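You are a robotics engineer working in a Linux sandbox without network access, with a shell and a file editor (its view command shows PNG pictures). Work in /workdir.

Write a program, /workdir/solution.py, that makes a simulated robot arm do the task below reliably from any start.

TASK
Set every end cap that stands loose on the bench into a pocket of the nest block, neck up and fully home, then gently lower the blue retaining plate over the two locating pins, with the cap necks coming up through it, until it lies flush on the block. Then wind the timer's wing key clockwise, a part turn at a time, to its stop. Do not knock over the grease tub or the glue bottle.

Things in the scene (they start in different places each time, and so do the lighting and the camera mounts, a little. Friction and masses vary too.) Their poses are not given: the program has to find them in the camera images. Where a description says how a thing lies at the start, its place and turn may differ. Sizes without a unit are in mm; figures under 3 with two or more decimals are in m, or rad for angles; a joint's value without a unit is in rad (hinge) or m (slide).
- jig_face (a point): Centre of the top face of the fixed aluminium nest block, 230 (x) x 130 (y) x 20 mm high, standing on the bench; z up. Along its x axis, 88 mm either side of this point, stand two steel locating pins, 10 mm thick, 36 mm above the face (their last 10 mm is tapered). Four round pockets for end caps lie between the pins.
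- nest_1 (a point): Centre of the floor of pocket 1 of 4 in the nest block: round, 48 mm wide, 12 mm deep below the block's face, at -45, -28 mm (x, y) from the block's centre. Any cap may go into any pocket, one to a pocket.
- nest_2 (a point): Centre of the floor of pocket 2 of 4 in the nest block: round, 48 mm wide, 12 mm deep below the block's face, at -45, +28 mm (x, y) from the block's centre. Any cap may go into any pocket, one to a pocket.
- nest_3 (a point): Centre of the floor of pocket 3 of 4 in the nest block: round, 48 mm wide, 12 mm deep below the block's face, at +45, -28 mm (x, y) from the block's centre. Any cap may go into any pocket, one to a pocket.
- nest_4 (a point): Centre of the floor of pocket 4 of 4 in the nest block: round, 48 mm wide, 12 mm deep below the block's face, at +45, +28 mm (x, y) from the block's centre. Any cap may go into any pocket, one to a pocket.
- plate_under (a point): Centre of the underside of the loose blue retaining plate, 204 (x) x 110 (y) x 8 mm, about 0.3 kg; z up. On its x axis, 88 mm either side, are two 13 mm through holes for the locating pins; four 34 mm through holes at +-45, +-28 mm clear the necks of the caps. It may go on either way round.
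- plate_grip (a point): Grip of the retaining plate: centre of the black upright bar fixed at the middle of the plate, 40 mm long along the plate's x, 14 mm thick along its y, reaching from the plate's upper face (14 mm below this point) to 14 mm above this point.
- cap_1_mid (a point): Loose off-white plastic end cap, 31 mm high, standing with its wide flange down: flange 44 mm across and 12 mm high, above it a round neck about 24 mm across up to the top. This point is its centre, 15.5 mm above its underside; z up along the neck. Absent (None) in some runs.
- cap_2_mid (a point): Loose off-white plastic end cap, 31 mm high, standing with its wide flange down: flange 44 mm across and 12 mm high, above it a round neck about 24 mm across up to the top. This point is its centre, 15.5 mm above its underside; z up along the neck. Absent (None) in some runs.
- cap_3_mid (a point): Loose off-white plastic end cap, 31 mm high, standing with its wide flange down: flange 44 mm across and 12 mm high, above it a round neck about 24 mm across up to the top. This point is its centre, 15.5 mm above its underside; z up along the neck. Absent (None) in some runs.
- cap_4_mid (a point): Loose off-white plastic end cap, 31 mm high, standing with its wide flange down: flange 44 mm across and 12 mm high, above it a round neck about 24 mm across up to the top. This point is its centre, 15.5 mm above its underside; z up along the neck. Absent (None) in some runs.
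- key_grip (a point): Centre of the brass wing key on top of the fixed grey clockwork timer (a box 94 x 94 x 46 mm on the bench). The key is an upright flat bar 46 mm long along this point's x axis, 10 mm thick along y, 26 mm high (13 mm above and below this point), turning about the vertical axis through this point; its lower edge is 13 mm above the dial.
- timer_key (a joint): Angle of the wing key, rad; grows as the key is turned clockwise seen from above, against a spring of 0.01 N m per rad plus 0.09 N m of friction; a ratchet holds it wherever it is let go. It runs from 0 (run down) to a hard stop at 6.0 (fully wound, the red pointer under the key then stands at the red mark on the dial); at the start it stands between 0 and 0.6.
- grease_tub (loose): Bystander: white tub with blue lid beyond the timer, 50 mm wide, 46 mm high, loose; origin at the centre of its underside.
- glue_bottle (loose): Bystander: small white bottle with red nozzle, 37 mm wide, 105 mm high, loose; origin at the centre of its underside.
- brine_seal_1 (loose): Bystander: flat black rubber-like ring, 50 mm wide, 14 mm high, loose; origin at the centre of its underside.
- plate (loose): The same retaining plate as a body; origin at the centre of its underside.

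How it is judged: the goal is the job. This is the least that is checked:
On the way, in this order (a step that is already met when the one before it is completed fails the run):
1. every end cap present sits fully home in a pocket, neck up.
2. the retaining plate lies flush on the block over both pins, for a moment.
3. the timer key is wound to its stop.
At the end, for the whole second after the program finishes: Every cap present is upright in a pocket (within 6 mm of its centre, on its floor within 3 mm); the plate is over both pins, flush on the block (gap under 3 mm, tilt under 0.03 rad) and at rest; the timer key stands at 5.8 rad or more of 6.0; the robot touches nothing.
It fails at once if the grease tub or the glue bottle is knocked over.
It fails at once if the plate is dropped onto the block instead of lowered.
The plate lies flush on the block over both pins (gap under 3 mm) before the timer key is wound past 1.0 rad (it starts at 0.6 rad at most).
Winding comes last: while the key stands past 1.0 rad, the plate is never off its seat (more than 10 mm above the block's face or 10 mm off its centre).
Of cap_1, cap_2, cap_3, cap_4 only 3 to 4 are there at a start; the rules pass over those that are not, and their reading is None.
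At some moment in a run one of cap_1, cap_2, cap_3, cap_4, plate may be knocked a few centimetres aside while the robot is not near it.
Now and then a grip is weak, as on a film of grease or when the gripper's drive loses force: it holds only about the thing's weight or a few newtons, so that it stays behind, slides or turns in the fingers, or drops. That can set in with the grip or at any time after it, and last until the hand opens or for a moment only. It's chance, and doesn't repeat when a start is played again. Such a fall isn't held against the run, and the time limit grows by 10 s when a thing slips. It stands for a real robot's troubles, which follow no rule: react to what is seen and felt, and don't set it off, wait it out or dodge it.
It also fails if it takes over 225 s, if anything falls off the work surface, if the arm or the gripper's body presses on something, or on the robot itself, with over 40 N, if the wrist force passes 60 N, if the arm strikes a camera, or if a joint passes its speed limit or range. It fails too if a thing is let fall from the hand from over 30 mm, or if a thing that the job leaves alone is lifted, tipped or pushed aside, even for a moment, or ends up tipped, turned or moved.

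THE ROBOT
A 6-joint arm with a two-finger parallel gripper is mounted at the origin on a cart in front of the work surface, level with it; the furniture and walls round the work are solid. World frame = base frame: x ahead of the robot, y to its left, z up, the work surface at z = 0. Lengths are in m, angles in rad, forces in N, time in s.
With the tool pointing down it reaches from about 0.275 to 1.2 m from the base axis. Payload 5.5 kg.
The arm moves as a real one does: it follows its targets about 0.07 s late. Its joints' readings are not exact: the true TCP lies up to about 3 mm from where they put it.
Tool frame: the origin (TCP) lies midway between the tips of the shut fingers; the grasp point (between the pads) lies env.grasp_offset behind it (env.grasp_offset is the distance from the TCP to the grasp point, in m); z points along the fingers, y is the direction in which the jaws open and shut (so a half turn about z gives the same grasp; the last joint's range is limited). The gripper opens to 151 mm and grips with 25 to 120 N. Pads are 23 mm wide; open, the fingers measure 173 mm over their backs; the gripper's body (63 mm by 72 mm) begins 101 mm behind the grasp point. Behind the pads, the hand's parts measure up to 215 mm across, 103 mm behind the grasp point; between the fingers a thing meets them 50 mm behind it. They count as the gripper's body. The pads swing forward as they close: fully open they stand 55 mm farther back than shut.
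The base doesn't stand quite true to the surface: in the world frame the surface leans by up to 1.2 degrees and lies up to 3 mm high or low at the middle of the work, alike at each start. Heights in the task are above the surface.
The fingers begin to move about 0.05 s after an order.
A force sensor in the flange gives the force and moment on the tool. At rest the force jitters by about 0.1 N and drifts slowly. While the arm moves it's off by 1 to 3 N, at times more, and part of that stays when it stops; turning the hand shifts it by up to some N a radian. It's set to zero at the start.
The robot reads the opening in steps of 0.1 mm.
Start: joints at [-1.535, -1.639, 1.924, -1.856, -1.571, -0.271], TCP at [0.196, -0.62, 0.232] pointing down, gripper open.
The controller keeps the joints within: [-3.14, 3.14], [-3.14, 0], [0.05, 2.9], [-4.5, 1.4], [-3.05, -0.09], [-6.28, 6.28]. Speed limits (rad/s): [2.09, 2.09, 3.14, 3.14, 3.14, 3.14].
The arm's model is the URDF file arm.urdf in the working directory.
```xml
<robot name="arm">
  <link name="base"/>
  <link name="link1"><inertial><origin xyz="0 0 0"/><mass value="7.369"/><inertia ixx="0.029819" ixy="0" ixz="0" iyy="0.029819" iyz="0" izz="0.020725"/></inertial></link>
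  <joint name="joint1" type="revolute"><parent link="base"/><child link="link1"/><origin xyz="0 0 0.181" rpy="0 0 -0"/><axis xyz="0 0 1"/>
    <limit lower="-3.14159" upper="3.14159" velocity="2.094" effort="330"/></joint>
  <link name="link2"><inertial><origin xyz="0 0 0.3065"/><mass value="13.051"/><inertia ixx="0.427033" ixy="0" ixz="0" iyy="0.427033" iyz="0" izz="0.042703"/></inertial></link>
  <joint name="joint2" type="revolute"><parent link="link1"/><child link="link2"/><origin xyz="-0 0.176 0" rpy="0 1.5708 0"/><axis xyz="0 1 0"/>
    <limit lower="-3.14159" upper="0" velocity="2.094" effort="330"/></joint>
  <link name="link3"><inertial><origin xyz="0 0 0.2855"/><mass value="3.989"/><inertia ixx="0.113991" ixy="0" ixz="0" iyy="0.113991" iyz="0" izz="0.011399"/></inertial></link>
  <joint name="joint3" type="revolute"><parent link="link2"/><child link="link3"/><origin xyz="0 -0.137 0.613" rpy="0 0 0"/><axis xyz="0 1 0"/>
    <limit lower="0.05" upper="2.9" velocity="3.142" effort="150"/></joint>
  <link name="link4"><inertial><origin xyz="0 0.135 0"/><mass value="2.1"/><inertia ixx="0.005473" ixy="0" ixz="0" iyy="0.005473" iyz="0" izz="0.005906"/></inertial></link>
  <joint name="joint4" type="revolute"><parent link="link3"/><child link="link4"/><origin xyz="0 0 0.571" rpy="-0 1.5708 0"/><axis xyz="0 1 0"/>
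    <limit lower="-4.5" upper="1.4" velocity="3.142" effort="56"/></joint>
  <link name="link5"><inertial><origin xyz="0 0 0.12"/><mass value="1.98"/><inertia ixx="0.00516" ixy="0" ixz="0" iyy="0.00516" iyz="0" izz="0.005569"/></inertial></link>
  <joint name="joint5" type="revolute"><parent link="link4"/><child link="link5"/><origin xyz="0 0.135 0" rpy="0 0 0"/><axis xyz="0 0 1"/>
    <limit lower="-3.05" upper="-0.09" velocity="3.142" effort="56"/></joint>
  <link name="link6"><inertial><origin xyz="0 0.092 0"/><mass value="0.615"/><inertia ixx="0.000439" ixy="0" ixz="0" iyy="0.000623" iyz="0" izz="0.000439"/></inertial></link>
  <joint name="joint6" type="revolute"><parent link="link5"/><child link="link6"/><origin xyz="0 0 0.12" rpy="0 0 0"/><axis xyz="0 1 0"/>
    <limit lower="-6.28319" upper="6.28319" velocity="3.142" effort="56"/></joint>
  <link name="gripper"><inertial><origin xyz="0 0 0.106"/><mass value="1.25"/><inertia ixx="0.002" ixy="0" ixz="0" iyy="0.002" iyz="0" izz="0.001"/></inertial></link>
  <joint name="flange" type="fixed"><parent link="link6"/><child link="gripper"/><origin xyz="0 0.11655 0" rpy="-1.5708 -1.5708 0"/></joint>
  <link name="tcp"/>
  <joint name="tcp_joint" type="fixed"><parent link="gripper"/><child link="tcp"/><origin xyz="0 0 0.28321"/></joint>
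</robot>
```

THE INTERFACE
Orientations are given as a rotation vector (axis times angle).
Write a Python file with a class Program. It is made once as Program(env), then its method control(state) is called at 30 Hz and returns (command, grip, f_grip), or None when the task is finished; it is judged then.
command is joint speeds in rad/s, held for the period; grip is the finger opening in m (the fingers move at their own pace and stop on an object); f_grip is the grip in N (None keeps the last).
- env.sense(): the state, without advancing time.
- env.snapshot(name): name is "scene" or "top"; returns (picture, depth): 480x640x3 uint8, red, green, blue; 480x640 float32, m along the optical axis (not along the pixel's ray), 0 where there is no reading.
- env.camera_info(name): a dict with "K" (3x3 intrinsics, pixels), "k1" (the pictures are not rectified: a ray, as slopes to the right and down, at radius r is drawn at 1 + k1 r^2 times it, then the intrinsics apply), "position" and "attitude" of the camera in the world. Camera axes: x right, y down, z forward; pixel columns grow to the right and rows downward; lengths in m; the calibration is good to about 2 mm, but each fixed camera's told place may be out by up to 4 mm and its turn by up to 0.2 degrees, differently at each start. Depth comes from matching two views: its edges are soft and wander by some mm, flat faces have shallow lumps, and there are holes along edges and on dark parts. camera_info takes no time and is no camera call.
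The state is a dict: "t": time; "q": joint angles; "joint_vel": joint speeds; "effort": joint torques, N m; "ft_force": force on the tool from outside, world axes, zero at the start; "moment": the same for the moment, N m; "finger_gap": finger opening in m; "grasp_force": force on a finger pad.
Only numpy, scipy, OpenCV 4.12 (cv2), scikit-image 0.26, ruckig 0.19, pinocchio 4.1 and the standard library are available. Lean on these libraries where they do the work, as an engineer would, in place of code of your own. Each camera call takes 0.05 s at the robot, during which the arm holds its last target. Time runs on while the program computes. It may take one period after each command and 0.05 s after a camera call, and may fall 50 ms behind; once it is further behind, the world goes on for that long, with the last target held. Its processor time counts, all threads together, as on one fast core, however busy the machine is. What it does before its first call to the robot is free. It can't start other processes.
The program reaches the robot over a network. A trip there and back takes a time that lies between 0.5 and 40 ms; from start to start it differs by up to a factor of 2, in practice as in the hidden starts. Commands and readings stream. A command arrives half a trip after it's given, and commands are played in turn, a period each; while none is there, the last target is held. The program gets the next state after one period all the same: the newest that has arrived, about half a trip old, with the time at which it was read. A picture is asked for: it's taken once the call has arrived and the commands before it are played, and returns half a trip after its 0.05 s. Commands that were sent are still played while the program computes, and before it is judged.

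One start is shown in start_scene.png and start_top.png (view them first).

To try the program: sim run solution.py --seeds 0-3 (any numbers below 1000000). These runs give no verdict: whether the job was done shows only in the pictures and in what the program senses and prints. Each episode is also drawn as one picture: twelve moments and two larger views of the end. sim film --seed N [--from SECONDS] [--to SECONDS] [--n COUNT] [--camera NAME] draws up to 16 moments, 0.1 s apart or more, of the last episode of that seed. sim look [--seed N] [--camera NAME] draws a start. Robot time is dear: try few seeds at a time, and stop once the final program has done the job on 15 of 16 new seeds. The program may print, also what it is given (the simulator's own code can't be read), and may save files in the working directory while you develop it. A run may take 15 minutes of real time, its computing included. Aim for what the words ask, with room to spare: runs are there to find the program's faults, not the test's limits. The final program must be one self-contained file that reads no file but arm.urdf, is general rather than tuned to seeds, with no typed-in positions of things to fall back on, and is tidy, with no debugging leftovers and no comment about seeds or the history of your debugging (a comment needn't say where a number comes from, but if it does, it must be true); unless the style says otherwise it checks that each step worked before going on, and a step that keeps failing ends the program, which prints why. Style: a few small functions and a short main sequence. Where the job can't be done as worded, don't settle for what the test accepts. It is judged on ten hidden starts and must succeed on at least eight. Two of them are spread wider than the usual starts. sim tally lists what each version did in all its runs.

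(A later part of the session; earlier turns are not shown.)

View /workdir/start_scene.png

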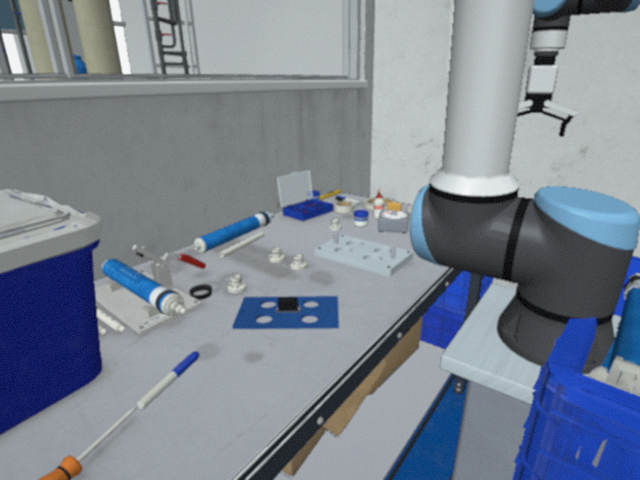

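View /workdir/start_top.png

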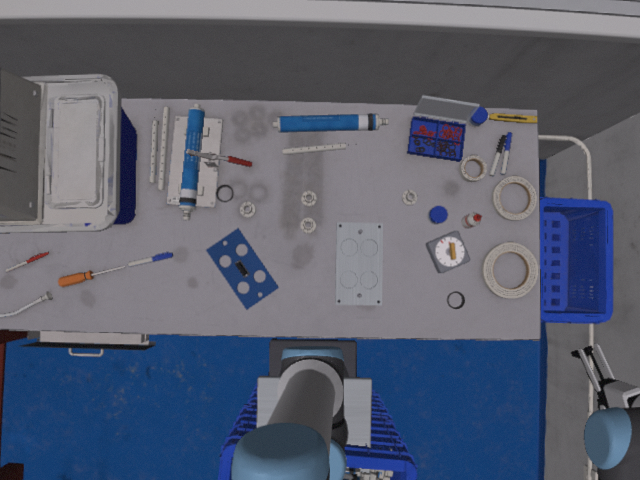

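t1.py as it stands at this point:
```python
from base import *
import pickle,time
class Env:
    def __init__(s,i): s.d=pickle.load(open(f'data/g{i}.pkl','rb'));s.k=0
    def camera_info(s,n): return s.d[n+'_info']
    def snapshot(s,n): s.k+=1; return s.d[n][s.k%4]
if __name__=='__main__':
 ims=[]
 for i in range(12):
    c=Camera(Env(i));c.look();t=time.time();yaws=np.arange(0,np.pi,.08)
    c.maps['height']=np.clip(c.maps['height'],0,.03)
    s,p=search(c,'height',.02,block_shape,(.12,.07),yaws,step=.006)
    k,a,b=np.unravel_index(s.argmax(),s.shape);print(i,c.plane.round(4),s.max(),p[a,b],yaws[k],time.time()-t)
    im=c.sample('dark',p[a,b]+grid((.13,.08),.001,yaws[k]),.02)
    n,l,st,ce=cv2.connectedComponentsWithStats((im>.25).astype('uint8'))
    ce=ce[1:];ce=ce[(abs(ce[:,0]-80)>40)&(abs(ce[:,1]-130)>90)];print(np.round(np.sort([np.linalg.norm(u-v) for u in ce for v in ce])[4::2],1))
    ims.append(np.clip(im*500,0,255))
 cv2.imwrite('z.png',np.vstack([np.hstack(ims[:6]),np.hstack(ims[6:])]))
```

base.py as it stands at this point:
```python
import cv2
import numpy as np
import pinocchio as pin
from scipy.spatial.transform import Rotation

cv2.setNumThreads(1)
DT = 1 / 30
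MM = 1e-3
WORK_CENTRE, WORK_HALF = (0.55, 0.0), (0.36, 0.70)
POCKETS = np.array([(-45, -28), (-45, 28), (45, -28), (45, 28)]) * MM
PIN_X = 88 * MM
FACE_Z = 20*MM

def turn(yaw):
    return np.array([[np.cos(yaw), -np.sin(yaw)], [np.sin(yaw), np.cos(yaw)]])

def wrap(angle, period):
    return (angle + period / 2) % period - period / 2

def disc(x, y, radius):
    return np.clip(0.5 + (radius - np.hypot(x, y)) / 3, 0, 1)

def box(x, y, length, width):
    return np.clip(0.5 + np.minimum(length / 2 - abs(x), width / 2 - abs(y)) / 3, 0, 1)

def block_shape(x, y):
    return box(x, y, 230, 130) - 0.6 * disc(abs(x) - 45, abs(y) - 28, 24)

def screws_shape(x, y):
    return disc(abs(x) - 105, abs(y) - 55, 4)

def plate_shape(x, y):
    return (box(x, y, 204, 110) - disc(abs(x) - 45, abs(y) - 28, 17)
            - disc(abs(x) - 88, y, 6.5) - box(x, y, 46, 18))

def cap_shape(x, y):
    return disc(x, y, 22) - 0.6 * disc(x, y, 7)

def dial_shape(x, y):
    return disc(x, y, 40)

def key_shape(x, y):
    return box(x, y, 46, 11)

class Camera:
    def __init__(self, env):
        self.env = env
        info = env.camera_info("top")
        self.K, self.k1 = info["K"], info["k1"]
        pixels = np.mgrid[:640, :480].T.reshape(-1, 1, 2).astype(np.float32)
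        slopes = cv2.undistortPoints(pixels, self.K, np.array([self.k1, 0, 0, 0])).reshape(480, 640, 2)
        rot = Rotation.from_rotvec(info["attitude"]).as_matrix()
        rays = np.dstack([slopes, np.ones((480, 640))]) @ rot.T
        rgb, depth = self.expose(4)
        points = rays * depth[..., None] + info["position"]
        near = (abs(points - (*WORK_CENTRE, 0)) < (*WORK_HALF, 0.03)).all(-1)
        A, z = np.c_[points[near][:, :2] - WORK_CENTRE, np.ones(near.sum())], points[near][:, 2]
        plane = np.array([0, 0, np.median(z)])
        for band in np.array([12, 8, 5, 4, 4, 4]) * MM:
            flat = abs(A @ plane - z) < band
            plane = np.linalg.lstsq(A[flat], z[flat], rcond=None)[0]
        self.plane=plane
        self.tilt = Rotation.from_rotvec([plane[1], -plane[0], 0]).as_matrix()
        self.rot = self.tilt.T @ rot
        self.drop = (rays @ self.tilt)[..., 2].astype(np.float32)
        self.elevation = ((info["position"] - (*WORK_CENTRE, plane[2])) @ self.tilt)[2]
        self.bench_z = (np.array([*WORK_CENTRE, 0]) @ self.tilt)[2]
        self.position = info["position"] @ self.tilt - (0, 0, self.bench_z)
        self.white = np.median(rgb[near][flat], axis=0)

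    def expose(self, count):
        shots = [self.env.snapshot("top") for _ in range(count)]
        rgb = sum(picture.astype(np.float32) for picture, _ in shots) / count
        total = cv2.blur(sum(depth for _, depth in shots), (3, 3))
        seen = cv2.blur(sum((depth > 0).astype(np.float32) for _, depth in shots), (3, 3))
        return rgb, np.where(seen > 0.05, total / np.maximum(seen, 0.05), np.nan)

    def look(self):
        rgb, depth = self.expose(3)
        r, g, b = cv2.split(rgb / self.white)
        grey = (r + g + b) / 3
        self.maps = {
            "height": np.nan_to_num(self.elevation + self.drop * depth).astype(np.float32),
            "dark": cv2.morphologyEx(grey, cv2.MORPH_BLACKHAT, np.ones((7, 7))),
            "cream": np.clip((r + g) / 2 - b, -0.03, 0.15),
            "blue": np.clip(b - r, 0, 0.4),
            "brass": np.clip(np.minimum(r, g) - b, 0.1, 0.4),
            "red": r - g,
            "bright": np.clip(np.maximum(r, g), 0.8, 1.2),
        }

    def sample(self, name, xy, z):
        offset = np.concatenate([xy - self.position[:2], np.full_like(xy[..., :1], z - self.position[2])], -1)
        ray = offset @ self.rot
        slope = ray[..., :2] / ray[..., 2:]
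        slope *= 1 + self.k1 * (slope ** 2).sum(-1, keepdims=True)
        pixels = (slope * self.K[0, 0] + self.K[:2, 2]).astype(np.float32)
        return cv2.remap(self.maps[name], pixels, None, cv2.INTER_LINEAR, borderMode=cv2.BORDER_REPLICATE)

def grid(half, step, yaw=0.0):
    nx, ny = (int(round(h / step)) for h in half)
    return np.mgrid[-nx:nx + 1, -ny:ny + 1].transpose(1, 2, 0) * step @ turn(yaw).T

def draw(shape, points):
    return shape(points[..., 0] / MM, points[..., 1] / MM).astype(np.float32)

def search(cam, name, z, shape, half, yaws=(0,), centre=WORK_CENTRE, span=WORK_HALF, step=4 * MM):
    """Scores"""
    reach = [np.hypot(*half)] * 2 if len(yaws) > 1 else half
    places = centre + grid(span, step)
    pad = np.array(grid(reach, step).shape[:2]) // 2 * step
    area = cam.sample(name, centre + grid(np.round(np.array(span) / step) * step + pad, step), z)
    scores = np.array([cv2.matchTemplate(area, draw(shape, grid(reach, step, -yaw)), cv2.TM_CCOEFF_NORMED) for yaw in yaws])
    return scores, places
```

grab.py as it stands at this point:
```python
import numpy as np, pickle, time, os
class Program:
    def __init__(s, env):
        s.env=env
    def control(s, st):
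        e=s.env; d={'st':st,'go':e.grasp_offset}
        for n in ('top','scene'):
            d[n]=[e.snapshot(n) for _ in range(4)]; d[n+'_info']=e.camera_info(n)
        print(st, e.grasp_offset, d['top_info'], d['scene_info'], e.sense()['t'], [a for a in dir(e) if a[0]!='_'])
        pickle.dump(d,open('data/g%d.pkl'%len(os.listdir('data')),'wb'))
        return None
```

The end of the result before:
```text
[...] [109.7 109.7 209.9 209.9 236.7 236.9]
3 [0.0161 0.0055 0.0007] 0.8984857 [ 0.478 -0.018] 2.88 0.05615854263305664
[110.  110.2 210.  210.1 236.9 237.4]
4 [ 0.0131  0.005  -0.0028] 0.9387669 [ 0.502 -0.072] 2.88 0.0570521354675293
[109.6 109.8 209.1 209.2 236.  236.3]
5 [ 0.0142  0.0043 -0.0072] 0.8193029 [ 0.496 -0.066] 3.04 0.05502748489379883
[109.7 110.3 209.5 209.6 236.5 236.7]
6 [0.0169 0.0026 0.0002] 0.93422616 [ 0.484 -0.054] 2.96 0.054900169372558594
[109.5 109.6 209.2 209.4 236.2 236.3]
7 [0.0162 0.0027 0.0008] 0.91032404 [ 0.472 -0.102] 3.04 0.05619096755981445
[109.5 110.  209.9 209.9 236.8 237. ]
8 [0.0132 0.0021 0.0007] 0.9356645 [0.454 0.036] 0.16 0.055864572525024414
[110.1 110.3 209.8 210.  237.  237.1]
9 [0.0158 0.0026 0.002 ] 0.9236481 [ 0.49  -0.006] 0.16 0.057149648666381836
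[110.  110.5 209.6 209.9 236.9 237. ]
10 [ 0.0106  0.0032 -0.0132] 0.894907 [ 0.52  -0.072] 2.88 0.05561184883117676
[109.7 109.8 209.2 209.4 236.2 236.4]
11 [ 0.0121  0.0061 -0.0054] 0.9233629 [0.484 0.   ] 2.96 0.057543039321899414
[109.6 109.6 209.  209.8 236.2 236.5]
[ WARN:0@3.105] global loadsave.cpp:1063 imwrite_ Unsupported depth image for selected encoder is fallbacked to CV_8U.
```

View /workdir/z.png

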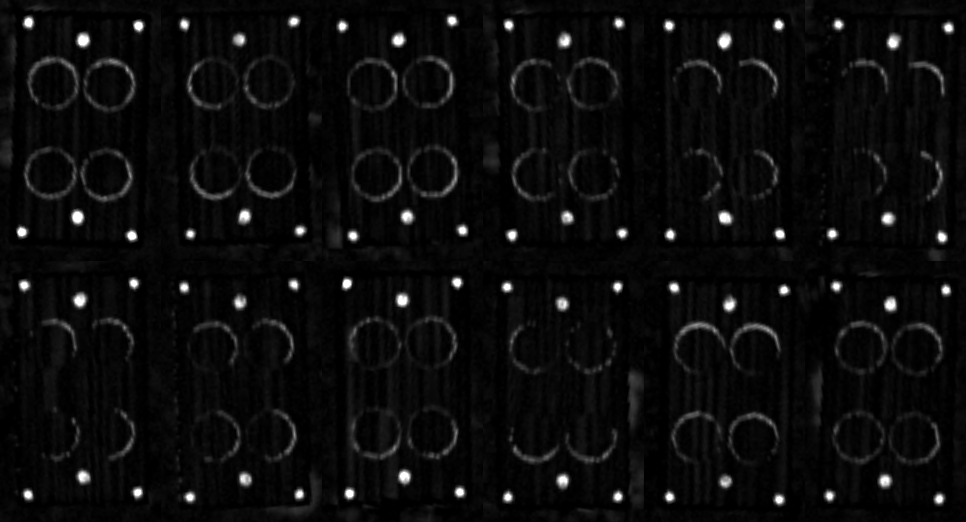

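```bash
cd /workdir; python - <<'E'
s=open('base.py').read()
s=s[:s.index('def search(')]
s=s.replace('''            "dark"''','''            "dark"''').replace('''        self.maps = {
            "height": np.nan_to_num(self.elevation + self.drop * depth).astype(np.float32),''','''        height = np.nan_to_num(self.elevation + self.drop * depth).astype(np.float32)
        self.maps = {
            "height": height,
            "low": np.clip(height / FACE_Z, 0, 1.5),''')
s+='''
def search(cam, name, z, shape, size, yaws=(0,), centre=WORK_CENTRE, span=WORK_HALF, step=4 * MM, count=1):
    stamp = np.hypot(*size) * np.ones(2) if len(yaws) > 1 else np.array(size)
    places = centre + grid(np.add(span, stamp), step)
    area = cam.sample(name, places, z)
    scores = np.array([cv2.matchTemplate(area, draw(shape, grid(stamp, step, -yaw)), cv2.TM_CCOEFF_NORMED)
                       for yaw in yaws])
    nx, ny = (np.array(area.shape) - scores.shape[1:]) // 2
    places, poses = places[nx:-nx, ny:-ny], []
    for _ in range(count):
        k, i, j = np.unravel_index(scores.argmax(), scores.shape)
        poses.append(np.array([*places[i, j], yaws[k]]))
        scores[:, np.linalg.norm(places - places[i, j], axis=-1) < min(size)] = -1
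    return poses

def refine(cam, name, z, shape, size, pose, turning=True, step=1.5 * MM):
    points = grid(size, step)
    middle = (np.array(points.shape[1::-1]) - 1) / 2
    motion = cv2.MOTION_EUCLIDEAN if turning else cv2.MOTION_TRANSLATION
    for blur in (9, 3):
        patch = cam.sample(name, pose[:2] + grid(size, step, pose[2]), z)
        try:
            score, warp = cv2.findTransformECC(draw(shape, points), patch, np.eye(2, 3, dtype=np.float32),
                                               motion, (3, 25, 1e-4), None, blur)
        except cv2.error:
            return pose, 0.0
        shift = (warp @ (*middle, 1) - middle)[::-1] * step
        pose = pose + (*turn(pose[2]) @ shift, np.arctan2(warp[0, 1], warp[0, 0]))
    return pose, score

HALF_TURN=np.arange(0,np.pi,0.08)
def find_block(cam):
    size=(0.12,0.07)
    pose, = search(cam,'low',FACE_Z,block_shape,size,HALF_TURN,step=6*MM)
    pose, = search(cam,'dark',FACE_Z,screws_shape,size,pose[2]+np.arange(-.12,.13,.02),pose[:2],(.015,.015),2*MM)
    return refine(cam,'dark',FACE_Z,screws_shape,size,pose)

class Arm:
    def __init__(self, env, cam):
        self.cam=cam
        self.model = pin.buildModelFromUrdf("arm.urdf")
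        self.data = self.model.createData()
        self.tcp = self.model.getFrameId("tcp")
        self.state = env.sense()
        self.q = np.array(self.state["q"])
        self.pose = self.forward(self.q)
        self.opening, self.squeeze = 0.04, 40.0
        self.log=[]

    def forward(self, q):
        pin.framesForwardKinematics(self.model, self.data, q)
        frame = self.data.oMf[self.tcp]
        x_axis = frame.rotation[:, 0] @ self.cam.tilt
        return np.array([*(frame.translation @ self.cam.tilt - (0, 0, self.cam.bench_z)), np.arctan2(x_axis[1], x_axis[0])])

    def inverse(self, pose, q):
        place = self.cam.tilt @ (pose[:3] + (0, 0, self.cam.bench_z))
        rot = self.cam.tilt @ pin.rpy.rpyToMatrix(np.pi, 0, pose[3])
        for _ in range(3):
            J = pin.computeFrameJacobian(self.model, self.data, q, self.tcp, pin.LOCAL_WORLD_ALIGNED)
            frame = pin.updateFramePlacement(self.model, self.data, self.tcp)
            q = q + np.linalg.solve(J, np.r_[place - frame.translation, pin.log3(rot @ frame.rotation.T)])
        return q

    def step(self, pose):
        speed = (self.inverse(pose, self.q) - self.q) / DT
        speed /= max(1, np.max(abs(speed) / (0.75 * self.model.velocityLimit)))
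        self.q, self.pose = self.q + speed * DT, np.array(pose)
        self.state = s = yield speed, self.opening, self.squeeze
        self.log.append(np.r_[s['t'],self.pose,self.forward(s['q']),s['ft_force'],s['moment'],s['finger_gap'],s['grasp_force']])

    def wait(self, seconds):
        for _ in range(round(seconds / DT)):
            yield from self.step(self.pose)

    def move(self, goal):
        a, b = (np.array([np.hypot(*p[:2]), np.arctan2(p[1], p[0]), p[2], p[3]]) for p in (self.pose, goal))
        T = 0.3+np.max(abs(b-a)/(.3,.7,.25,1.2))
        for u in np.linspace(0,1,int(T/DT)+1)[1:]:
            r, phi, z, yaw = a + (b-a)*u**3*(10-15*u+6*u*u)
            yield from self.step(np.array([r*np.cos(phi), r*np.sin(phi), z, yaw]))

    def feel(self, direction, distance, speed, limit):
        yield from self.wait(.25)
        zero=self.state['ft_force'];d=np.r_[direction,0]
        for _ in range(int(distance/speed/DT)):
            yield from self.step(self.pose+d*speed*DT)
            if (zero-self.state['ft_force'])@direction>limit: return self.forward(self.state['q'])
'''
open('base.py','w').write(s)
open('exp.py','w').write(s+'''
class Program:
    def __init__(s,env):
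        s.env=env; s.g=s.run(); s.first=True
    def control(s,st):
        try:
            if s.first: s.first=False; return next(s.g)
            return s.g.send(st)
        except StopIteration:
            np.save('log.npy',s.arm.log); return None
    def run(s):
        cam=Camera(s.env);cam.look();a=s.arm=Arm(s.env,cam)
        b,sc=find_block(cam);print(b,sc,a.pose)
        yaw=a.pose[3]+wrap(b[2]-a.pose[3],np.pi);b[2]=wrap(b[2],np.pi)
        a.opening=0
        yield from a.move(np.r_[b[:2],.14,yaw])
        yield from a.move(np.r_[b[:2],.032,yaw])
        p=yield from a.feel(np.array([0,0,-1.]),.025,.008,4);print(p,a.state['t'])
        yield from a.wait(.5)
        yield from a.move(np.r_[b[:2],.08,yaw])
        a.opening=.034
        c=b[:2]-turn(b[2])[:,0]*PIN_X
        yield from a.move(np.r_[c,.08,yaw])
        yield from a.move(np.r_[c,p[2]+.014,yaw])
        for y in (yaw,yaw+np.pi/2):
          yield from a.move(np.r_[c,p[2]+.014,y])
          d=np.r_[turn(y)[:,1],0];hits=[]
          for sg in (1,-1):
            h=yield from a.feel(d*sg,.025,.01,4);hits.append(h);print(h,a.state['t'],a.state['finger_gap'])
            yield from a.wait(.4)
            yield from a.move(np.r_[c,p[2]+.014,y])
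          dd=((hits[0]+hits[1])[:2]/2-c)@d[:2];c=c+dd*d[:2];print(dd,(hits[0]-hits[1])[:3]@d)
        yield from a.move(np.r_[c,.1,y])
''')
E
cat > t2.py <<'E'
from t1 import *
import time
for i in range(12):
    c=Camera(Env(i));t=time.time();c.look();t1=time.time()
    print(i,'block',*find_block(c),round(t1-t,3),round(time.time()-t1,3));t=time.time()
    p,=search(c,'blue',.005,plate_shape,(.11,.063),HALF_TURN,step=.005);print('  plate',p,*refine(c,'blue',.005,plate_shape,(.11,.063),p),time.time()-t);t=time.time()
    L=[]
    for p in search(c,'cream',.009,cap_shape,(.028,.028),step=.003,count=8):
        p,s=refine(c,'cream',.009,cap_shape,(.028,.028),p,False);L.append((round(s,2),round(float(c.sample('height',p[:2]+grid((.012,.012),.003),.02).mean()*1000))))
    print('  caps',L,time.time()-t)
E
python t2.py; sim run exp.py --seeds 0 --film
```

```text
0 block [ 0.47337909 -0.01816231  2.84781962] 0.6865359609508891 0.016 0.205
  plate [0.405 0.315 3.12 ] [0.40676571 0.31511239 3.08113126] 0.9865458330193666 0.09166502952575684
  caps [(0.95, 13), (0.96, 15), (0.92, 16), (0.72, 63), (0.69, 0), (0.63, 9), (0.64, -3), (0.61, 4)] 0.08810997009277344
1 block [ 0.54113824 -0.01189704  0.26861967] 0.6504899587645703 0.014 0.253
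  plate [0.395 0.33  0.16 ] [0.39480167 0.3322582  0.15375965] 0.9872035905798042 0.08748555183410645
  caps [(0.94, 13), (0.94, 10), (0.89, 14), (0.77, -1), (0.71, 2), (0.7, 61), (0.65, 2), (0.62, 5)] 0.09180974960327148
2 block [0.47587637 0.06006275 0.05013343] 0.6564565699617807 0.014 0.244
  plate [0.42 0.34 2.24] [0.41883056 0.34266848 2.20364556] 0.9919008886790889 0.08538579940795898
  caps [(0.97, 13), (0.95, 14), (0.94, 12), (0.94, 10), (0.72, 65), (0.73, -1), (0.64, -2), (0.65, 16)] 0.09397315979003906
3 block [ 0.47864471 -0.0203488   2.89599847] 0.7094108968304601 0.014 0.184
  plate [0.5   0.205 1.36 ] [0.50189614 0.20601175 1.34392147] 0.9936483357312677 0.08622288703918457
  caps [(0.95, 12), (0.94, 16), (0.93, 15), (0.88, 12), (0.85, 0), (0.71, 3), (0.7, 60), (0.74, -1)] 0.08908486366271973
4 block [ 0.50255608 -0.07226965  2.88602364] 0.6575013187798576 0.014 0.238
  plate [0.405 0.38  2.96 ] [0.40515553 0.38183186 2.93592245] 0.9837873238825708 0.08723831176757812
  caps [(0.94, 13), (0.94, 12), (0.92, 16), (0.9, 13), (0.73, 0), (0.7, 66), (0.69, 1), (0.6, 6)] 0.09264206886291504
5 block [ 0.49506836 -0.07080418  3.00963759] 0.6855467920797886 0.014 0.206
  plate [0.46  0.345 0.88 ] [0.4616455  0.34629047 0.87924677] 0.9921219960560006 0.08620905876159668
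  caps [(0.94, 12), (0.95, 15), (0.92, 13), (0.78, 68), (0.7, 2), (0.64, 13), (0.61, 37), (0.64, 0)] 0.08787775039672852
6 block [ 0.48627357 -0.05497702  2.97803043] 0.693307780438947 0.014 0.171
  plate [0.385 0.445 0.96 ] [0.38355564 0.44213587 0.94570701] 0.986370821869499 0.08548355102539062
  caps [(0.94, 14), (0.93, 11), (0.91, 10), (0.9, 9), (0.71, -2), (0.62, 66), (0.66, 17), (0.65, 0)] 0.09177756309509277
7 block [ 0.47252909 -0.10257359  3.06646092] 0.7074612906540989 0.016 0.197
  plate [0.56 0.23 1.28] [0.56199558 0.23207125 1.26307541] 0.9536490769866878 0.08703327178955078
  caps [(0.94, 15), (0.92, 13), (0.89, 11), (0.68, 0), (0.62, 7), (0.6, 11), (0.65, 22), (0.6, 261)] 0.09538054466247559
8 block [0.45043394 0.03638202 0.17271045] 0.7168018546542794 0.016 0.21
  plate [0.555 0.265 1.92 ] [0.55697327 0.26538504 1.92774222] 0.9940241556533843 0.08780145645141602
  caps [(0.95, 14), (0.95, 15), (0.9, 13), (0.78, 67), (0.68, 0), (0.69, -2), (0.7, -2), (0.65, 38)] 0.09548234939575195
9 block [ 0.49063234 -0.00675461  0.16297926] 0.7106313729733809 0.016 0.186
  plate [0.465 0.35  2.08 ] [0.46569985 0.34966023 2.09971119] 0.9923949307015307 0.0885765552520752
  caps [(0.94, 15), (0.91, 12), (0.9, 11), (0.74, 0), (0.64, 65), (0.65, -167), (0.62, 6), (0.63, 38)] 0.09585261344909668
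10 block [ 0.5172981  -0.07375322  2.85736799] 0.6813151291087208 0.016 0.261
  plate [0.4  0.23 0.32] [0.40142039 0.22925477 0.30759258] 0.9938985836876707 0.08542275428771973
  caps [(0.93, 15), (0.92, 14), (0.91, 9), (0.84, -1), (0.7, 2), (0.64, 70), (0.68, -1), (0.68, 19)] 0.09643721580505371
11 block [ 4.82144840e-01 -2.05296678e-03  2.92795813e+00] 0.6553807064053091 0.017 0.193
  plate [0.415 0.24  2.4  ] [0.4146287  0.23889701 2.4141228 ] 0.9937715078794818 0.08662891387939453
  caps [(0.95, 11), (0.95, 14), (0.95, 12), (0.94, 14), (0.73, 67), (0.62, 1), (0.64, 0), (0.6, 34)] 0.10204434394836426
seed 0: ran (20.42 s, 0.3 s of it while the program computed)
  peaks (forces smoothed over 0.04 s; joint_speed as a share of its limit): {'wrist_N': 39.45, 'joint_speed': 0.58}
  printed:
    [ 0.47338441 -0.01815689  2.84789305] 0.6852387989267259 [ 0.19983397 -0.61874169  0.23983693 -1.26399864]
    [ 0.47342794 -0.01821994  0.01901811 -0.29369989] 5.3583
    [ 0.39230071  0.01768651  0.03303656 -0.29373764] 9.1583 0.03399
    [ 0.38516035 -0.00588949  0.03300612 -0.29365782] 11.625 0.03399
    -0.0014815755939838245 0.02463356150882084
    [0.37286803 0.01069045 0.03308472 1.27708761] 15.9583 0.03399
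    [0.39647596 0.00355607 0.03290362 1.2771026 ] 17.8583 0.03399
    0.004232189741404603 0.02466239637397519
seed 0 drawn, picture: /workdir/pics/film_13_0.png
1 run
```

```bash
cd /workdir; cat > lg.py <<'E'
import numpy as np,sys
np.set_printoptions(linewidth=200,suppress=True,precision=2)
L=np.load(sys.argv[1]);a,b,k=float(sys.argv[2]),float(sys.argv[3]),int(sys.argv[4])
for r in L[(L[:,0]>a)&(L[:,0]<b)][::k]:
    print('%.2f cmd %6.1f %6.1f %6.1f %5.2f err %5.2f %5.2f %5.2f F %5.1f %5.1f %5.1f M %6.3f %6.3f %6.3f gap %.1f %.0f'%(r[0],*r[1:4]*1e3,r[4],*(r[5:8]-r[1:4])*1e3,*r[9:15],r[15]*1e3,r[16]))
E
python lg.py log.npy 0 5 6; python lg.py log.npy 5 6.2 1;echo; python lg.py log.npy 7.5 10.4 2
```

View /workdir/pics/film_13_0.png

```text
0.69 cmd  199.9 -618.7  239.8 -1.26 err -0.07 -0.01 -0.00 F   1.9   0.3   0.0 M  0.037 -0.310  0.004 gap 150.8 0
0.89 cmd  208.6 -613.5  238.6 -1.25 err -5.05 -3.08  0.72 F  -1.7  -1.1  -0.4 M -0.138  0.282  0.001 gap 129.5 0
1.09 cmd  246.1 -588.8  233.0 -1.20 err -15.29 -10.65  2.30 F  -2.6  -1.3   0.2 M -0.244  0.357 -0.004 gap 93.1 0
1.29 cmd  312.9 -533.7  222.0 -1.09 err -23.33 -21.21  4.04 F  -3.5  -2.4  -0.0 M -0.319  0.274 -0.003 gap 59.1 0
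1.49 cmd  390.1 -444.2  206.4 -0.94 err -23.86 -31.98  5.36 F  -1.1  -0.7   0.2 M -0.279  0.060  0.007 gap 27.2 0
1.69 cmd  452.0 -329.3  188.4 -0.76 err -16.63 -38.15  5.92 F  -1.9  -1.5  -0.9 M -0.123 -0.067  0.009 gap 0.1 0
1.89 cmd  483.6 -211.3  170.6 -0.59 err -6.54 -36.37  5.55 F  -1.0   0.3   0.2 M  0.079 -0.077  0.020 gap -0.0 0
2.09 cmd  488.2 -114.0  155.6 -0.45 err  0.65 -27.68  4.35 F  -3.9   0.7  -0.7 M  0.217  0.072  0.033 gap -0.0 0
2.29 cmd  480.8  -51.1  145.5 -0.35 err  2.67 -16.14  2.64 F  -4.8   0.9  -0.2 M  0.242  0.218  0.037 gap -0.0 0
2.49 cmd  474.6  -22.9  140.8 -0.30 err  1.34 -5.75  0.95 F  -6.4  -0.7  -1.3 M  0.138  0.281  0.039 gap -0.0 0
2.69 cmd  473.4  -18.2  140.0 -0.29 err -0.00 -0.13  0.01 F  -5.8  -1.4  -0.5 M -0.010  0.263  0.039 gap -0.0 0
2.89 cmd  473.4  -18.2  124.4 -0.29 err  0.43 -0.15  9.53 F  -5.8  -2.3   2.7 M -0.069  0.255  0.035 gap 0.0 0
3.09 cmd  473.4  -18.2   71.7 -0.29 err  0.53 -0.21 18.51 F  -5.8  -0.2   0.8 M -0.075  0.257  0.049 gap 0.0 0
3.29 cmd  473.4  -18.2   34.5 -0.29 err -0.52  0.21  7.05 F  -5.8  -1.6  -2.4 M -0.071  0.243  0.035 gap 0.0 0
3.49 cmd  473.4  -18.2   32.0 -0.29 err -0.31  0.12 -0.32 F  -6.3  -1.3   0.1 M -0.064  0.256  0.045 gap -0.0 0
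3.69 cmd  473.4  -18.2   31.7 -0.29 err -0.00  0.00  0.24 F  -6.4  -1.4  -0.1 M -0.062  0.275  0.046 gap 0.0 0
3.89 cmd  473.4  -18.2   30.1 -0.29 err  0.01 -0.00  0.52 F  -6.1  -1.6  -0.2 M -0.085  0.250  0.049 gap 0.0 0
4.09 cmd  473.4  -18.2   28.5 -0.29 err  0.00 -0.00  0.51 F  -6.2  -1.1   0.1 M -0.060  0.258  0.043 gap 0.0 0
4.29 cmd  473.4  -18.2   26.9 -0.29 err  0.00 -0.00  0.51 F  -5.9  -1.3  -0.1 M -0.071  0.234  0.043 gap 0.0 0
4.49 cmd  473.4  -18.2   25.3 -0.29 err  0.00 -0.00  0.51 F  -5.9  -1.4  -0.3 M -0.064  0.241  0.041 gap 0.0 0
4.69 cmd  473.4  -18.2   23.7 -0.29 err  0.00 -0.00  0.51 F  -6.2  -1.7   0.1 M -0.067  0.245  0.047 gap 0.0 0
4.89 cmd  473.4  -18.2   22.1 -0.29 err  0.00 -0.00  0.51 F  -5.9  -1.6  -0.2 M -0.072  0.249  0.043 gap -0.0 0
5.03 cmd  473.4  -18.2   21.1 -0.29 err  0.00 -0.00  0.51 F  -6.2  -1.6  -0.2 M -0.073  0.246  0.042 gap 0.0 0
5.06 cmd  473.4  -18.2   20.8 -0.29 err  0.00 -0.00  0.51 F  -5.9  -1.7  -0.3 M -0.070  0.254  0.042 gap 0.0 0
5.09 cmd  473.4  -18.2   20.5 -0.29 err  0.00 -0.00  0.51 F  -6.0  -1.6  -0.2 M -0.085  0.249  0.039 gap 0.0 0
5.12 cmd  473.4  -18.2   20.3 -0.29 err -0.00 -0.00  0.51 F  -6.5  -1.8  -0.2 M -0.081  0.248  0.036 gap 0.0 0
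5.16 cmd  473.4  -18.2   20.0 -0.29 err  0.00 -0.00  0.51 F  -6.5  -2.0  -0.3 M -0.084  0.254  0.039 gap 0.0 0
5.19 cmd  473.4  -18.2   19.7 -0.29 err  0.00 -0.00  0.51 F  -6.3  -2.2   0.2 M -0.085  0.261  0.041 gap 0.0 0
5.22 cmd  473.4  -18.2   19.5 -0.29 err  0.00 -0.00  0.51 F  -6.0  -1.9   0.2 M -0.082  0.258  0.041 gap 0.0 0
5.26 cmd  473.4  -18.2   19.2 -0.29 err  0.00 -0.00  0.51 F  -6.0  -2.1   0.3 M -0.082  0.251  0.038 gap 0.0 0
5.29 cmd  473.4  -18.2   18.9 -0.29 err  0.00 -0.00  0.51 F  -6.1  -1.9   0.3 M -0.082  0.247  0.032 gap -0.0 0
5.33 cmd  473.4  -18.2   18.7 -0.29 err  0.00 -0.00  0.51 F  -5.9  -1.7  -0.2 M -0.071  0.245  0.041 gap 0.0 0
5.36 cmd  473.4  -18.2   18.4 -0.29 err  0.04 -0.06  0.62 F -18.0   2.1  26.1 M  1.389  4.879  0.081 gap 0.0 13
5.39 cmd  473.4  -18.2   18.4 -0.29 err  0.07 -0.10  0.57 F -24.3   4.5  36.0 M  2.408  7.385  0.115 gap 0.0 18
5.42 cmd  473.4  -18.2   18.4 -0.29 err  0.09 -0.10  0.58 F -25.5   4.8  37.2 M  2.579  7.870  0.109 gap 0.0 19
5.46 cmd  473.4  -18.2   18.4 -0.29 err  0.09 -0.10  0.59 F -24.9   4.3  35.5 M  2.445  7.616  0.110 gap 0.0 18
5.49 cmd  473.4  -18.2   18.4 -0.29 err  0.10 -0.10  0.59 F -24.1   4.2  34.4 M  2.357  7.430  0.105 gap 0.0 17
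5.53 cmd  473.4  -18.2   18.4 -0.29 err  0.09 -0.10  0.60 F -24.1   3.9  33.6 M  2.296  7.323  0.105 gap 0.0 17
5.56 cmd  473.4  -18.2   18.4 -0.29 err  0.10 -0.10  0.60 F -23.8   4.0  33.4 M  2.271  7.255  0.112 gap 0.0 17
5.59 cmd  473.4  -18.2   18.4 -0.29 err  0.09 -0.10  0.60 F -24.1   4.1  33.1 M  2.263  7.226  0.099 gap 0.0 17
5.62 cmd  473.4  -18.2   18.4 -0.29 err  0.09 -0.10  0.60 F -23.8   4.2  33.2 M  2.250  7.205  0.101 gap 0.0 17
5.66 cmd  473.4  -18.2   18.4 -0.29 err  0.09 -0.09  0.60 F -23.5   4.0  33.0 M  2.250  7.207  0.101 gap 0.0 17
5.69 cmd  473.4  -18.2   18.4 -0.29 err  0.10 -0.09  0.60 F -23.8   4.0  33.0 M  2.241  7.194  0.107 gap 0.0 17
5.72 cmd  473.4  -18.2   18.4 -0.29 err  0.09 -0.09  0.60 F -23.7   4.0  33.1 M  2.242  7.193  0.096 gap 0.0 17
5.76 cmd  473.4  -18.2   18.4 -0.29 err  0.09 -0.10  0.60 F -23.6   4.0  32.9 M  2.239  7.186  0.109 gap 0.0 17
5.79 cmd  473.4  -18.2   18.4 -0.29 err  0.10 -0.09  0.60 F -23.6   3.8  33.2 M  2.238  7.189  0.097 gap 0.0 17
5.83 cmd  473.4  -18.2   18.4 -0.29 err  0.10 -0.09  0.60 F -23.7   4.0  32.9 M  2.241  7.187  0.091 gap 0.0 17
5.86 cmd  473.4  -18.2   18.4 -0.29 err  0.09 -0.09  0.60 F -23.6   4.2  33.0 M  2.239  7.191  0.105 gap 0.0 17
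5.89 cmd  473.4  -18.2   18.5 -0.29 err  0.10 -0.10  0.47 F -23.7   3.9  32.5 M  2.210  7.099  0.106 gap 0.0 16
5.92 cmd  473.4  -18.2   19.4 -0.29 err  0.08 -0.08 -0.34 F -19.2   2.7  24.4 M  1.702  5.545  0.072 gap 0.0 12
5.96 cmd  473.4  -18.2   21.4 -0.29 err -0.00 -0.02 -2.14 F  -5.5  -1.6  -1.4 M -0.098  0.158  0.035 gap 0.0 0
5.99 cmd  473.4  -18.2   24.8 -0.29 err -0.13  0.04 -4.66 F  -5.4  -1.0  -2.0 M -0.063  0.216  0.039 gap 0.0 0
6.03 cmd  473.4  -18.2   29.5 -0.29 err -0.34  0.11 -7.39 F  -5.9  -1.0  -2.3 M -0.056  0.237  0.038 gap 0.0 0
6.06 cmd  473.4  -18.2   35.4 -0.29 err -0.51  0.16 -9.95 F  -5.4  -1.3  -2.9 M -0.065  0.237  0.043 gap 0.0 0
6.09 cmd  473.4  -18.2   42.1 -0.29 err -0.59  0.20 -12.04 F  -5.4  -1.1  -3.1 M -0.066  0.246  0.038 gap 0.0 0
6.12 cmd  473.4  -18.2   49.2 -0.29 err -0.57  0.21 -13.41 F  -5.9  -1.4  -2.1 M -0.083  0.251  0.041 gap 0.0 0
6.16 cmd  473.4  -18.2   56.3 -0.29 err -0.48  0.17 -13.94 F  -6.4  -1.3  -1.0 M -0.069  0.254  0.039 gap 0.0 0
6.19 cmd  473.4  -18.2   63.0 -0.29 err -0.32  0.12 -13.57 F  -5.9  -2.6  -0.4 M -0.103  0.242  0.038 gap 0.0 0

7.53 cmd  389.2    7.3   33.0 -0.29 err -0.34  0.15 -0.33 F  -5.3  -1.6  -0.2 M -0.080  0.225  0.034 gap 34.0 0
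7.59 cmd  389.2    7.3   33.0 -0.29 err -0.11  0.05 -0.15 F  -5.3  -1.6  -0.2 M -0.079  0.225  0.040 gap 34.0 0
7.66 cmd  389.2    7.3   33.0 -0.29 err -0.03  0.01 -0.04 F  -5.3  -1.3  -0.2 M -0.078  0.222  0.044 gap 34.0 0
7.72 cmd  389.2    7.3   33.0 -0.29 err -0.00 -0.00 -0.00 F  -5.5  -1.6  -0.2 M -0.066  0.230  0.035 gap 34.0 0
7.79 cmd  389.2    7.3   33.0 -0.29 err  0.00 -0.00  0.01 F  -5.2  -1.4  -0.5 M -0.067  0.237  0.034 gap 34.0 0
7.86 cmd  389.2    7.3   33.0 -0.29 err  0.01 -0.01  0.01 F  -5.4  -1.5  -0.2 M -0.069  0.233  0.044 gap 34.0 0
7.92 cmd  389.2    7.3   33.0 -0.29 err  0.00 -0.00  0.01 F  -5.3  -1.4  -0.2 M -0.066  0.224  0.026 gap 34.0 0
7.99 cmd  389.2    7.3   33.0 -0.29 err  0.00 -0.00  0.00 F  -5.3  -1.6  -0.3 M -0.072  0.221  0.038 gap 34.0 0
8.06 cmd  389.3    8.0   33.0 -0.29 err -0.17 -0.51 -0.03 F  -5.1  -1.6  -0.4 M -0.100  0.230  0.033 gap 34.0 0
8.12 cmd  389.5    8.6   33.0 -0.29 err -0.19 -0.62 -0.02 F  -5.5  -1.4  -0.1 M -0.073  0.224  0.040 gap 34.0 0
8.19 cmd  389.7    9.2   33.0 -0.29 err -0.19 -0.62 -0.00 F  -5.4  -1.4   0.1 M -0.085  0.235  0.038 gap 34.0 0
8.26 cmd  389.9    9.9   33.0 -0.29 err -0.18 -0.62  0.00 F  -5.3  -1.8  -0.0 M -0.079  0.244  0.037 gap 34.0 0
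8.32 cmd  390.1   10.5   33.0 -0.29 err -0.19 -0.61 -0.00 F  -5.9  -2.4   0.3 M -0.084  0.241  0.039 gap 34.0 0
8.39 cmd  390.3   11.1   33.0 -0.29 err -0.18 -0.61 -0.00 F  -6.1  -2.1   0.3 M -0.082  0.252  0.036 gap 34.0 0
8.46 cmd  390.5   11.8   33.0 -0.29 err -0.18 -0.61  0.00 F  -5.9  -1.8   0.1 M -0.085  0.245  0.037 gap 34.0 0
8.53 cmd  390.7   12.4   33.0 -0.29 err -0.18 -0.61  0.00 F  -6.0  -1.8  -0.1 M -0.086  0.248  0.039 gap 34.0 0
8.59 cmd  390.9   13.1   33.0 -0.29 err -0.18 -0.61 -0.00 F  -5.9  -1.8  -0.3 M -0.083  0.243  0.044 gap 34.0 0
8.66 cmd  391.1   13.7   33.0 -0.29 err -0.18 -0.61  0.00 F  -6.1  -2.2  -0.4 M -0.089  0.250  0.046 gap 34.0 0
8.72 cmd  391.3   14.3   33.0 -0.29 err -0.18 -0.61  0.00 F  -5.7  -1.9  -0.0 M -0.088  0.252  0.038 gap 34.0 0
8.79 cmd  391.5   15.0   33.0 -0.29 err -0.18 -0.61  0.00 F  -5.6  -1.9  -0.2 M -0.081  0.238  0.045 gap 34.0 0
8.86 cmd  391.7   15.6   33.0 -0.29 err -0.18 -0.61  0.00 F  -5.9  -1.9  -0.4 M -0.085  0.242  0.041 gap 34.0 0
8.93 cmd  391.9   16.3   33.0 -0.29 err -0.18 -0.61  0.00 F  -6.0  -1.9   0.1 M -0.078  0.250  0.038 gap 34.0 0
8.99 cmd  392.0   16.9   33.0 -0.29 err -0.18 -0.61 -0.00 F  -6.1  -2.2   0.2 M -0.094  0.247  0.035 gap 34.0 0
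9.06 cmd  392.2   17.5   33.0 -0.29 err -0.18 -0.61  0.00 F  -6.5  -2.2  -0.2 M -0.097  0.266  0.039 gap 34.0 0
9.12 cmd  392.4   18.2   33.0 -0.29 err -0.19 -0.64  0.00 F  -7.1  -4.4   0.3 M -1.029  0.587  0.034 gap 34.0 1
9.19 cmd  392.5   18.5   33.0 -0.29 err -0.19 -0.67  0.03 F  -8.8  -9.4  -0.1 M -2.859  1.280  0.026 gap 34.0 4
9.26 cmd  392.5   18.5   33.0 -0.29 err -0.16 -0.61  0.04 F  -9.3 -10.4  -0.5 M -3.294  1.387  0.026 gap 34.0 4
9.32 cmd  392.5   18.5   33.0 -0.29 err -0.14 -0.62  0.08 F  -9.2 -10.1  -0.1 M -3.270  1.428  0.014 gap 34.0 4
9.39 cmd  392.5   18.5   33.0 -0.29 err -0.14 -0.62  0.07 F  -9.5  -9.9   0.3 M -3.216  1.487  0.013 gap 34.0 4
9.46 cmd  392.5   18.5   33.0 -0.29 err -0.14 -0.63  0.06 F  -9.3 -10.0   0.3 M -3.193  1.487  0.017 gap 34.0 4
9.53 cmd  392.5   18.5   33.0 -0.29 err -0.14 -0.63  0.06 F  -9.2 -10.0   0.3 M -3.184  1.495  0.016 gap 34.0 4
9.59 cmd  392.5   18.4   33.0 -0.29 err -0.11 -0.54  0.06 F  -9.2  -9.9   0.3 M -3.159  1.484  0.022 gap 34.0 4
9.66 cmd  392.0   16.7   33.0 -0.29 err  0.32  0.94  0.06 F  -7.6  -6.6   0.0 M -1.817  0.921  0.026 gap 34.0 2
9.72 cmd  390.9   12.9   33.0 -0.29 err  0.95  3.33 -0.00 F  -5.8  -1.1  -0.6 M  0.091  0.208  0.039 gap 34.0 0
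9.79 cmd  389.7    9.1   33.0 -0.29 err  1.08  3.59 -0.01 F  -6.2  -1.4  -0.1 M -0.093  0.248  0.047 gap 34.0 0
9.86 cmd  389.2    7.4   33.0 -0.29 err  0.58  1.86 -0.00 F  -6.4  -2.3  -0.1 M -0.214  0.290  0.039 gap 34.0 0
9.93 cmd  389.2    7.3   33.0 -0.29 err  0.14  0.23  0.02 F  -5.7  -2.1   0.2 M -0.180  0.267  0.032 gap 34.0 0
9.99 cmd  389.2    7.3   33.0 -0.29 err  0.01 -0.06  0.01 F  -5.9  -1.7   0.4 M -0.086  0.254  0.030 gap 34.0 0
10.06 cmd  389.2    7.3   33.0 -0.29 err  0.00 -0.05  0.01 F  -5.5  -1.5   0.4 M -0.076  0.242  0.039 gap 34.0 0
10.12 cmd  389.2    7.3   33.0 -0.29 err  0.00 -0.02  0.01 F  -5.8  -1.5   0.2 M -0.076  0.234  0.035 gap 34.0 0
10.19 cmd  389.1    7.0   33.0 -0.29 err  0.10  0.30  0.00 F  -5.5  -1.2   0.5 M -0.025  0.227  0.039 gap 34.0 0
10.26 cmd  388.9    6.4   33.0 -0.29 err  0.17  0.59 -0.00 F  -6.0  -1.5   0.2 M -0.058  0.234  0.041 gap 34.0 0
10.32 cmd  388.7    5.7   33.0 -0.29 err  0.18  0.62 -0.00 F  -5.7  -1.6   0.4 M -0.070  0.237  0.039 gap 34.0 0
10.39 cmd  388.5    5.1   33.0 -0.29 err  0.19  0.61  0.00 F  -5.7  -1.4  -0.3 M -0.070  0.246  0.040 gap 34.0 0
```

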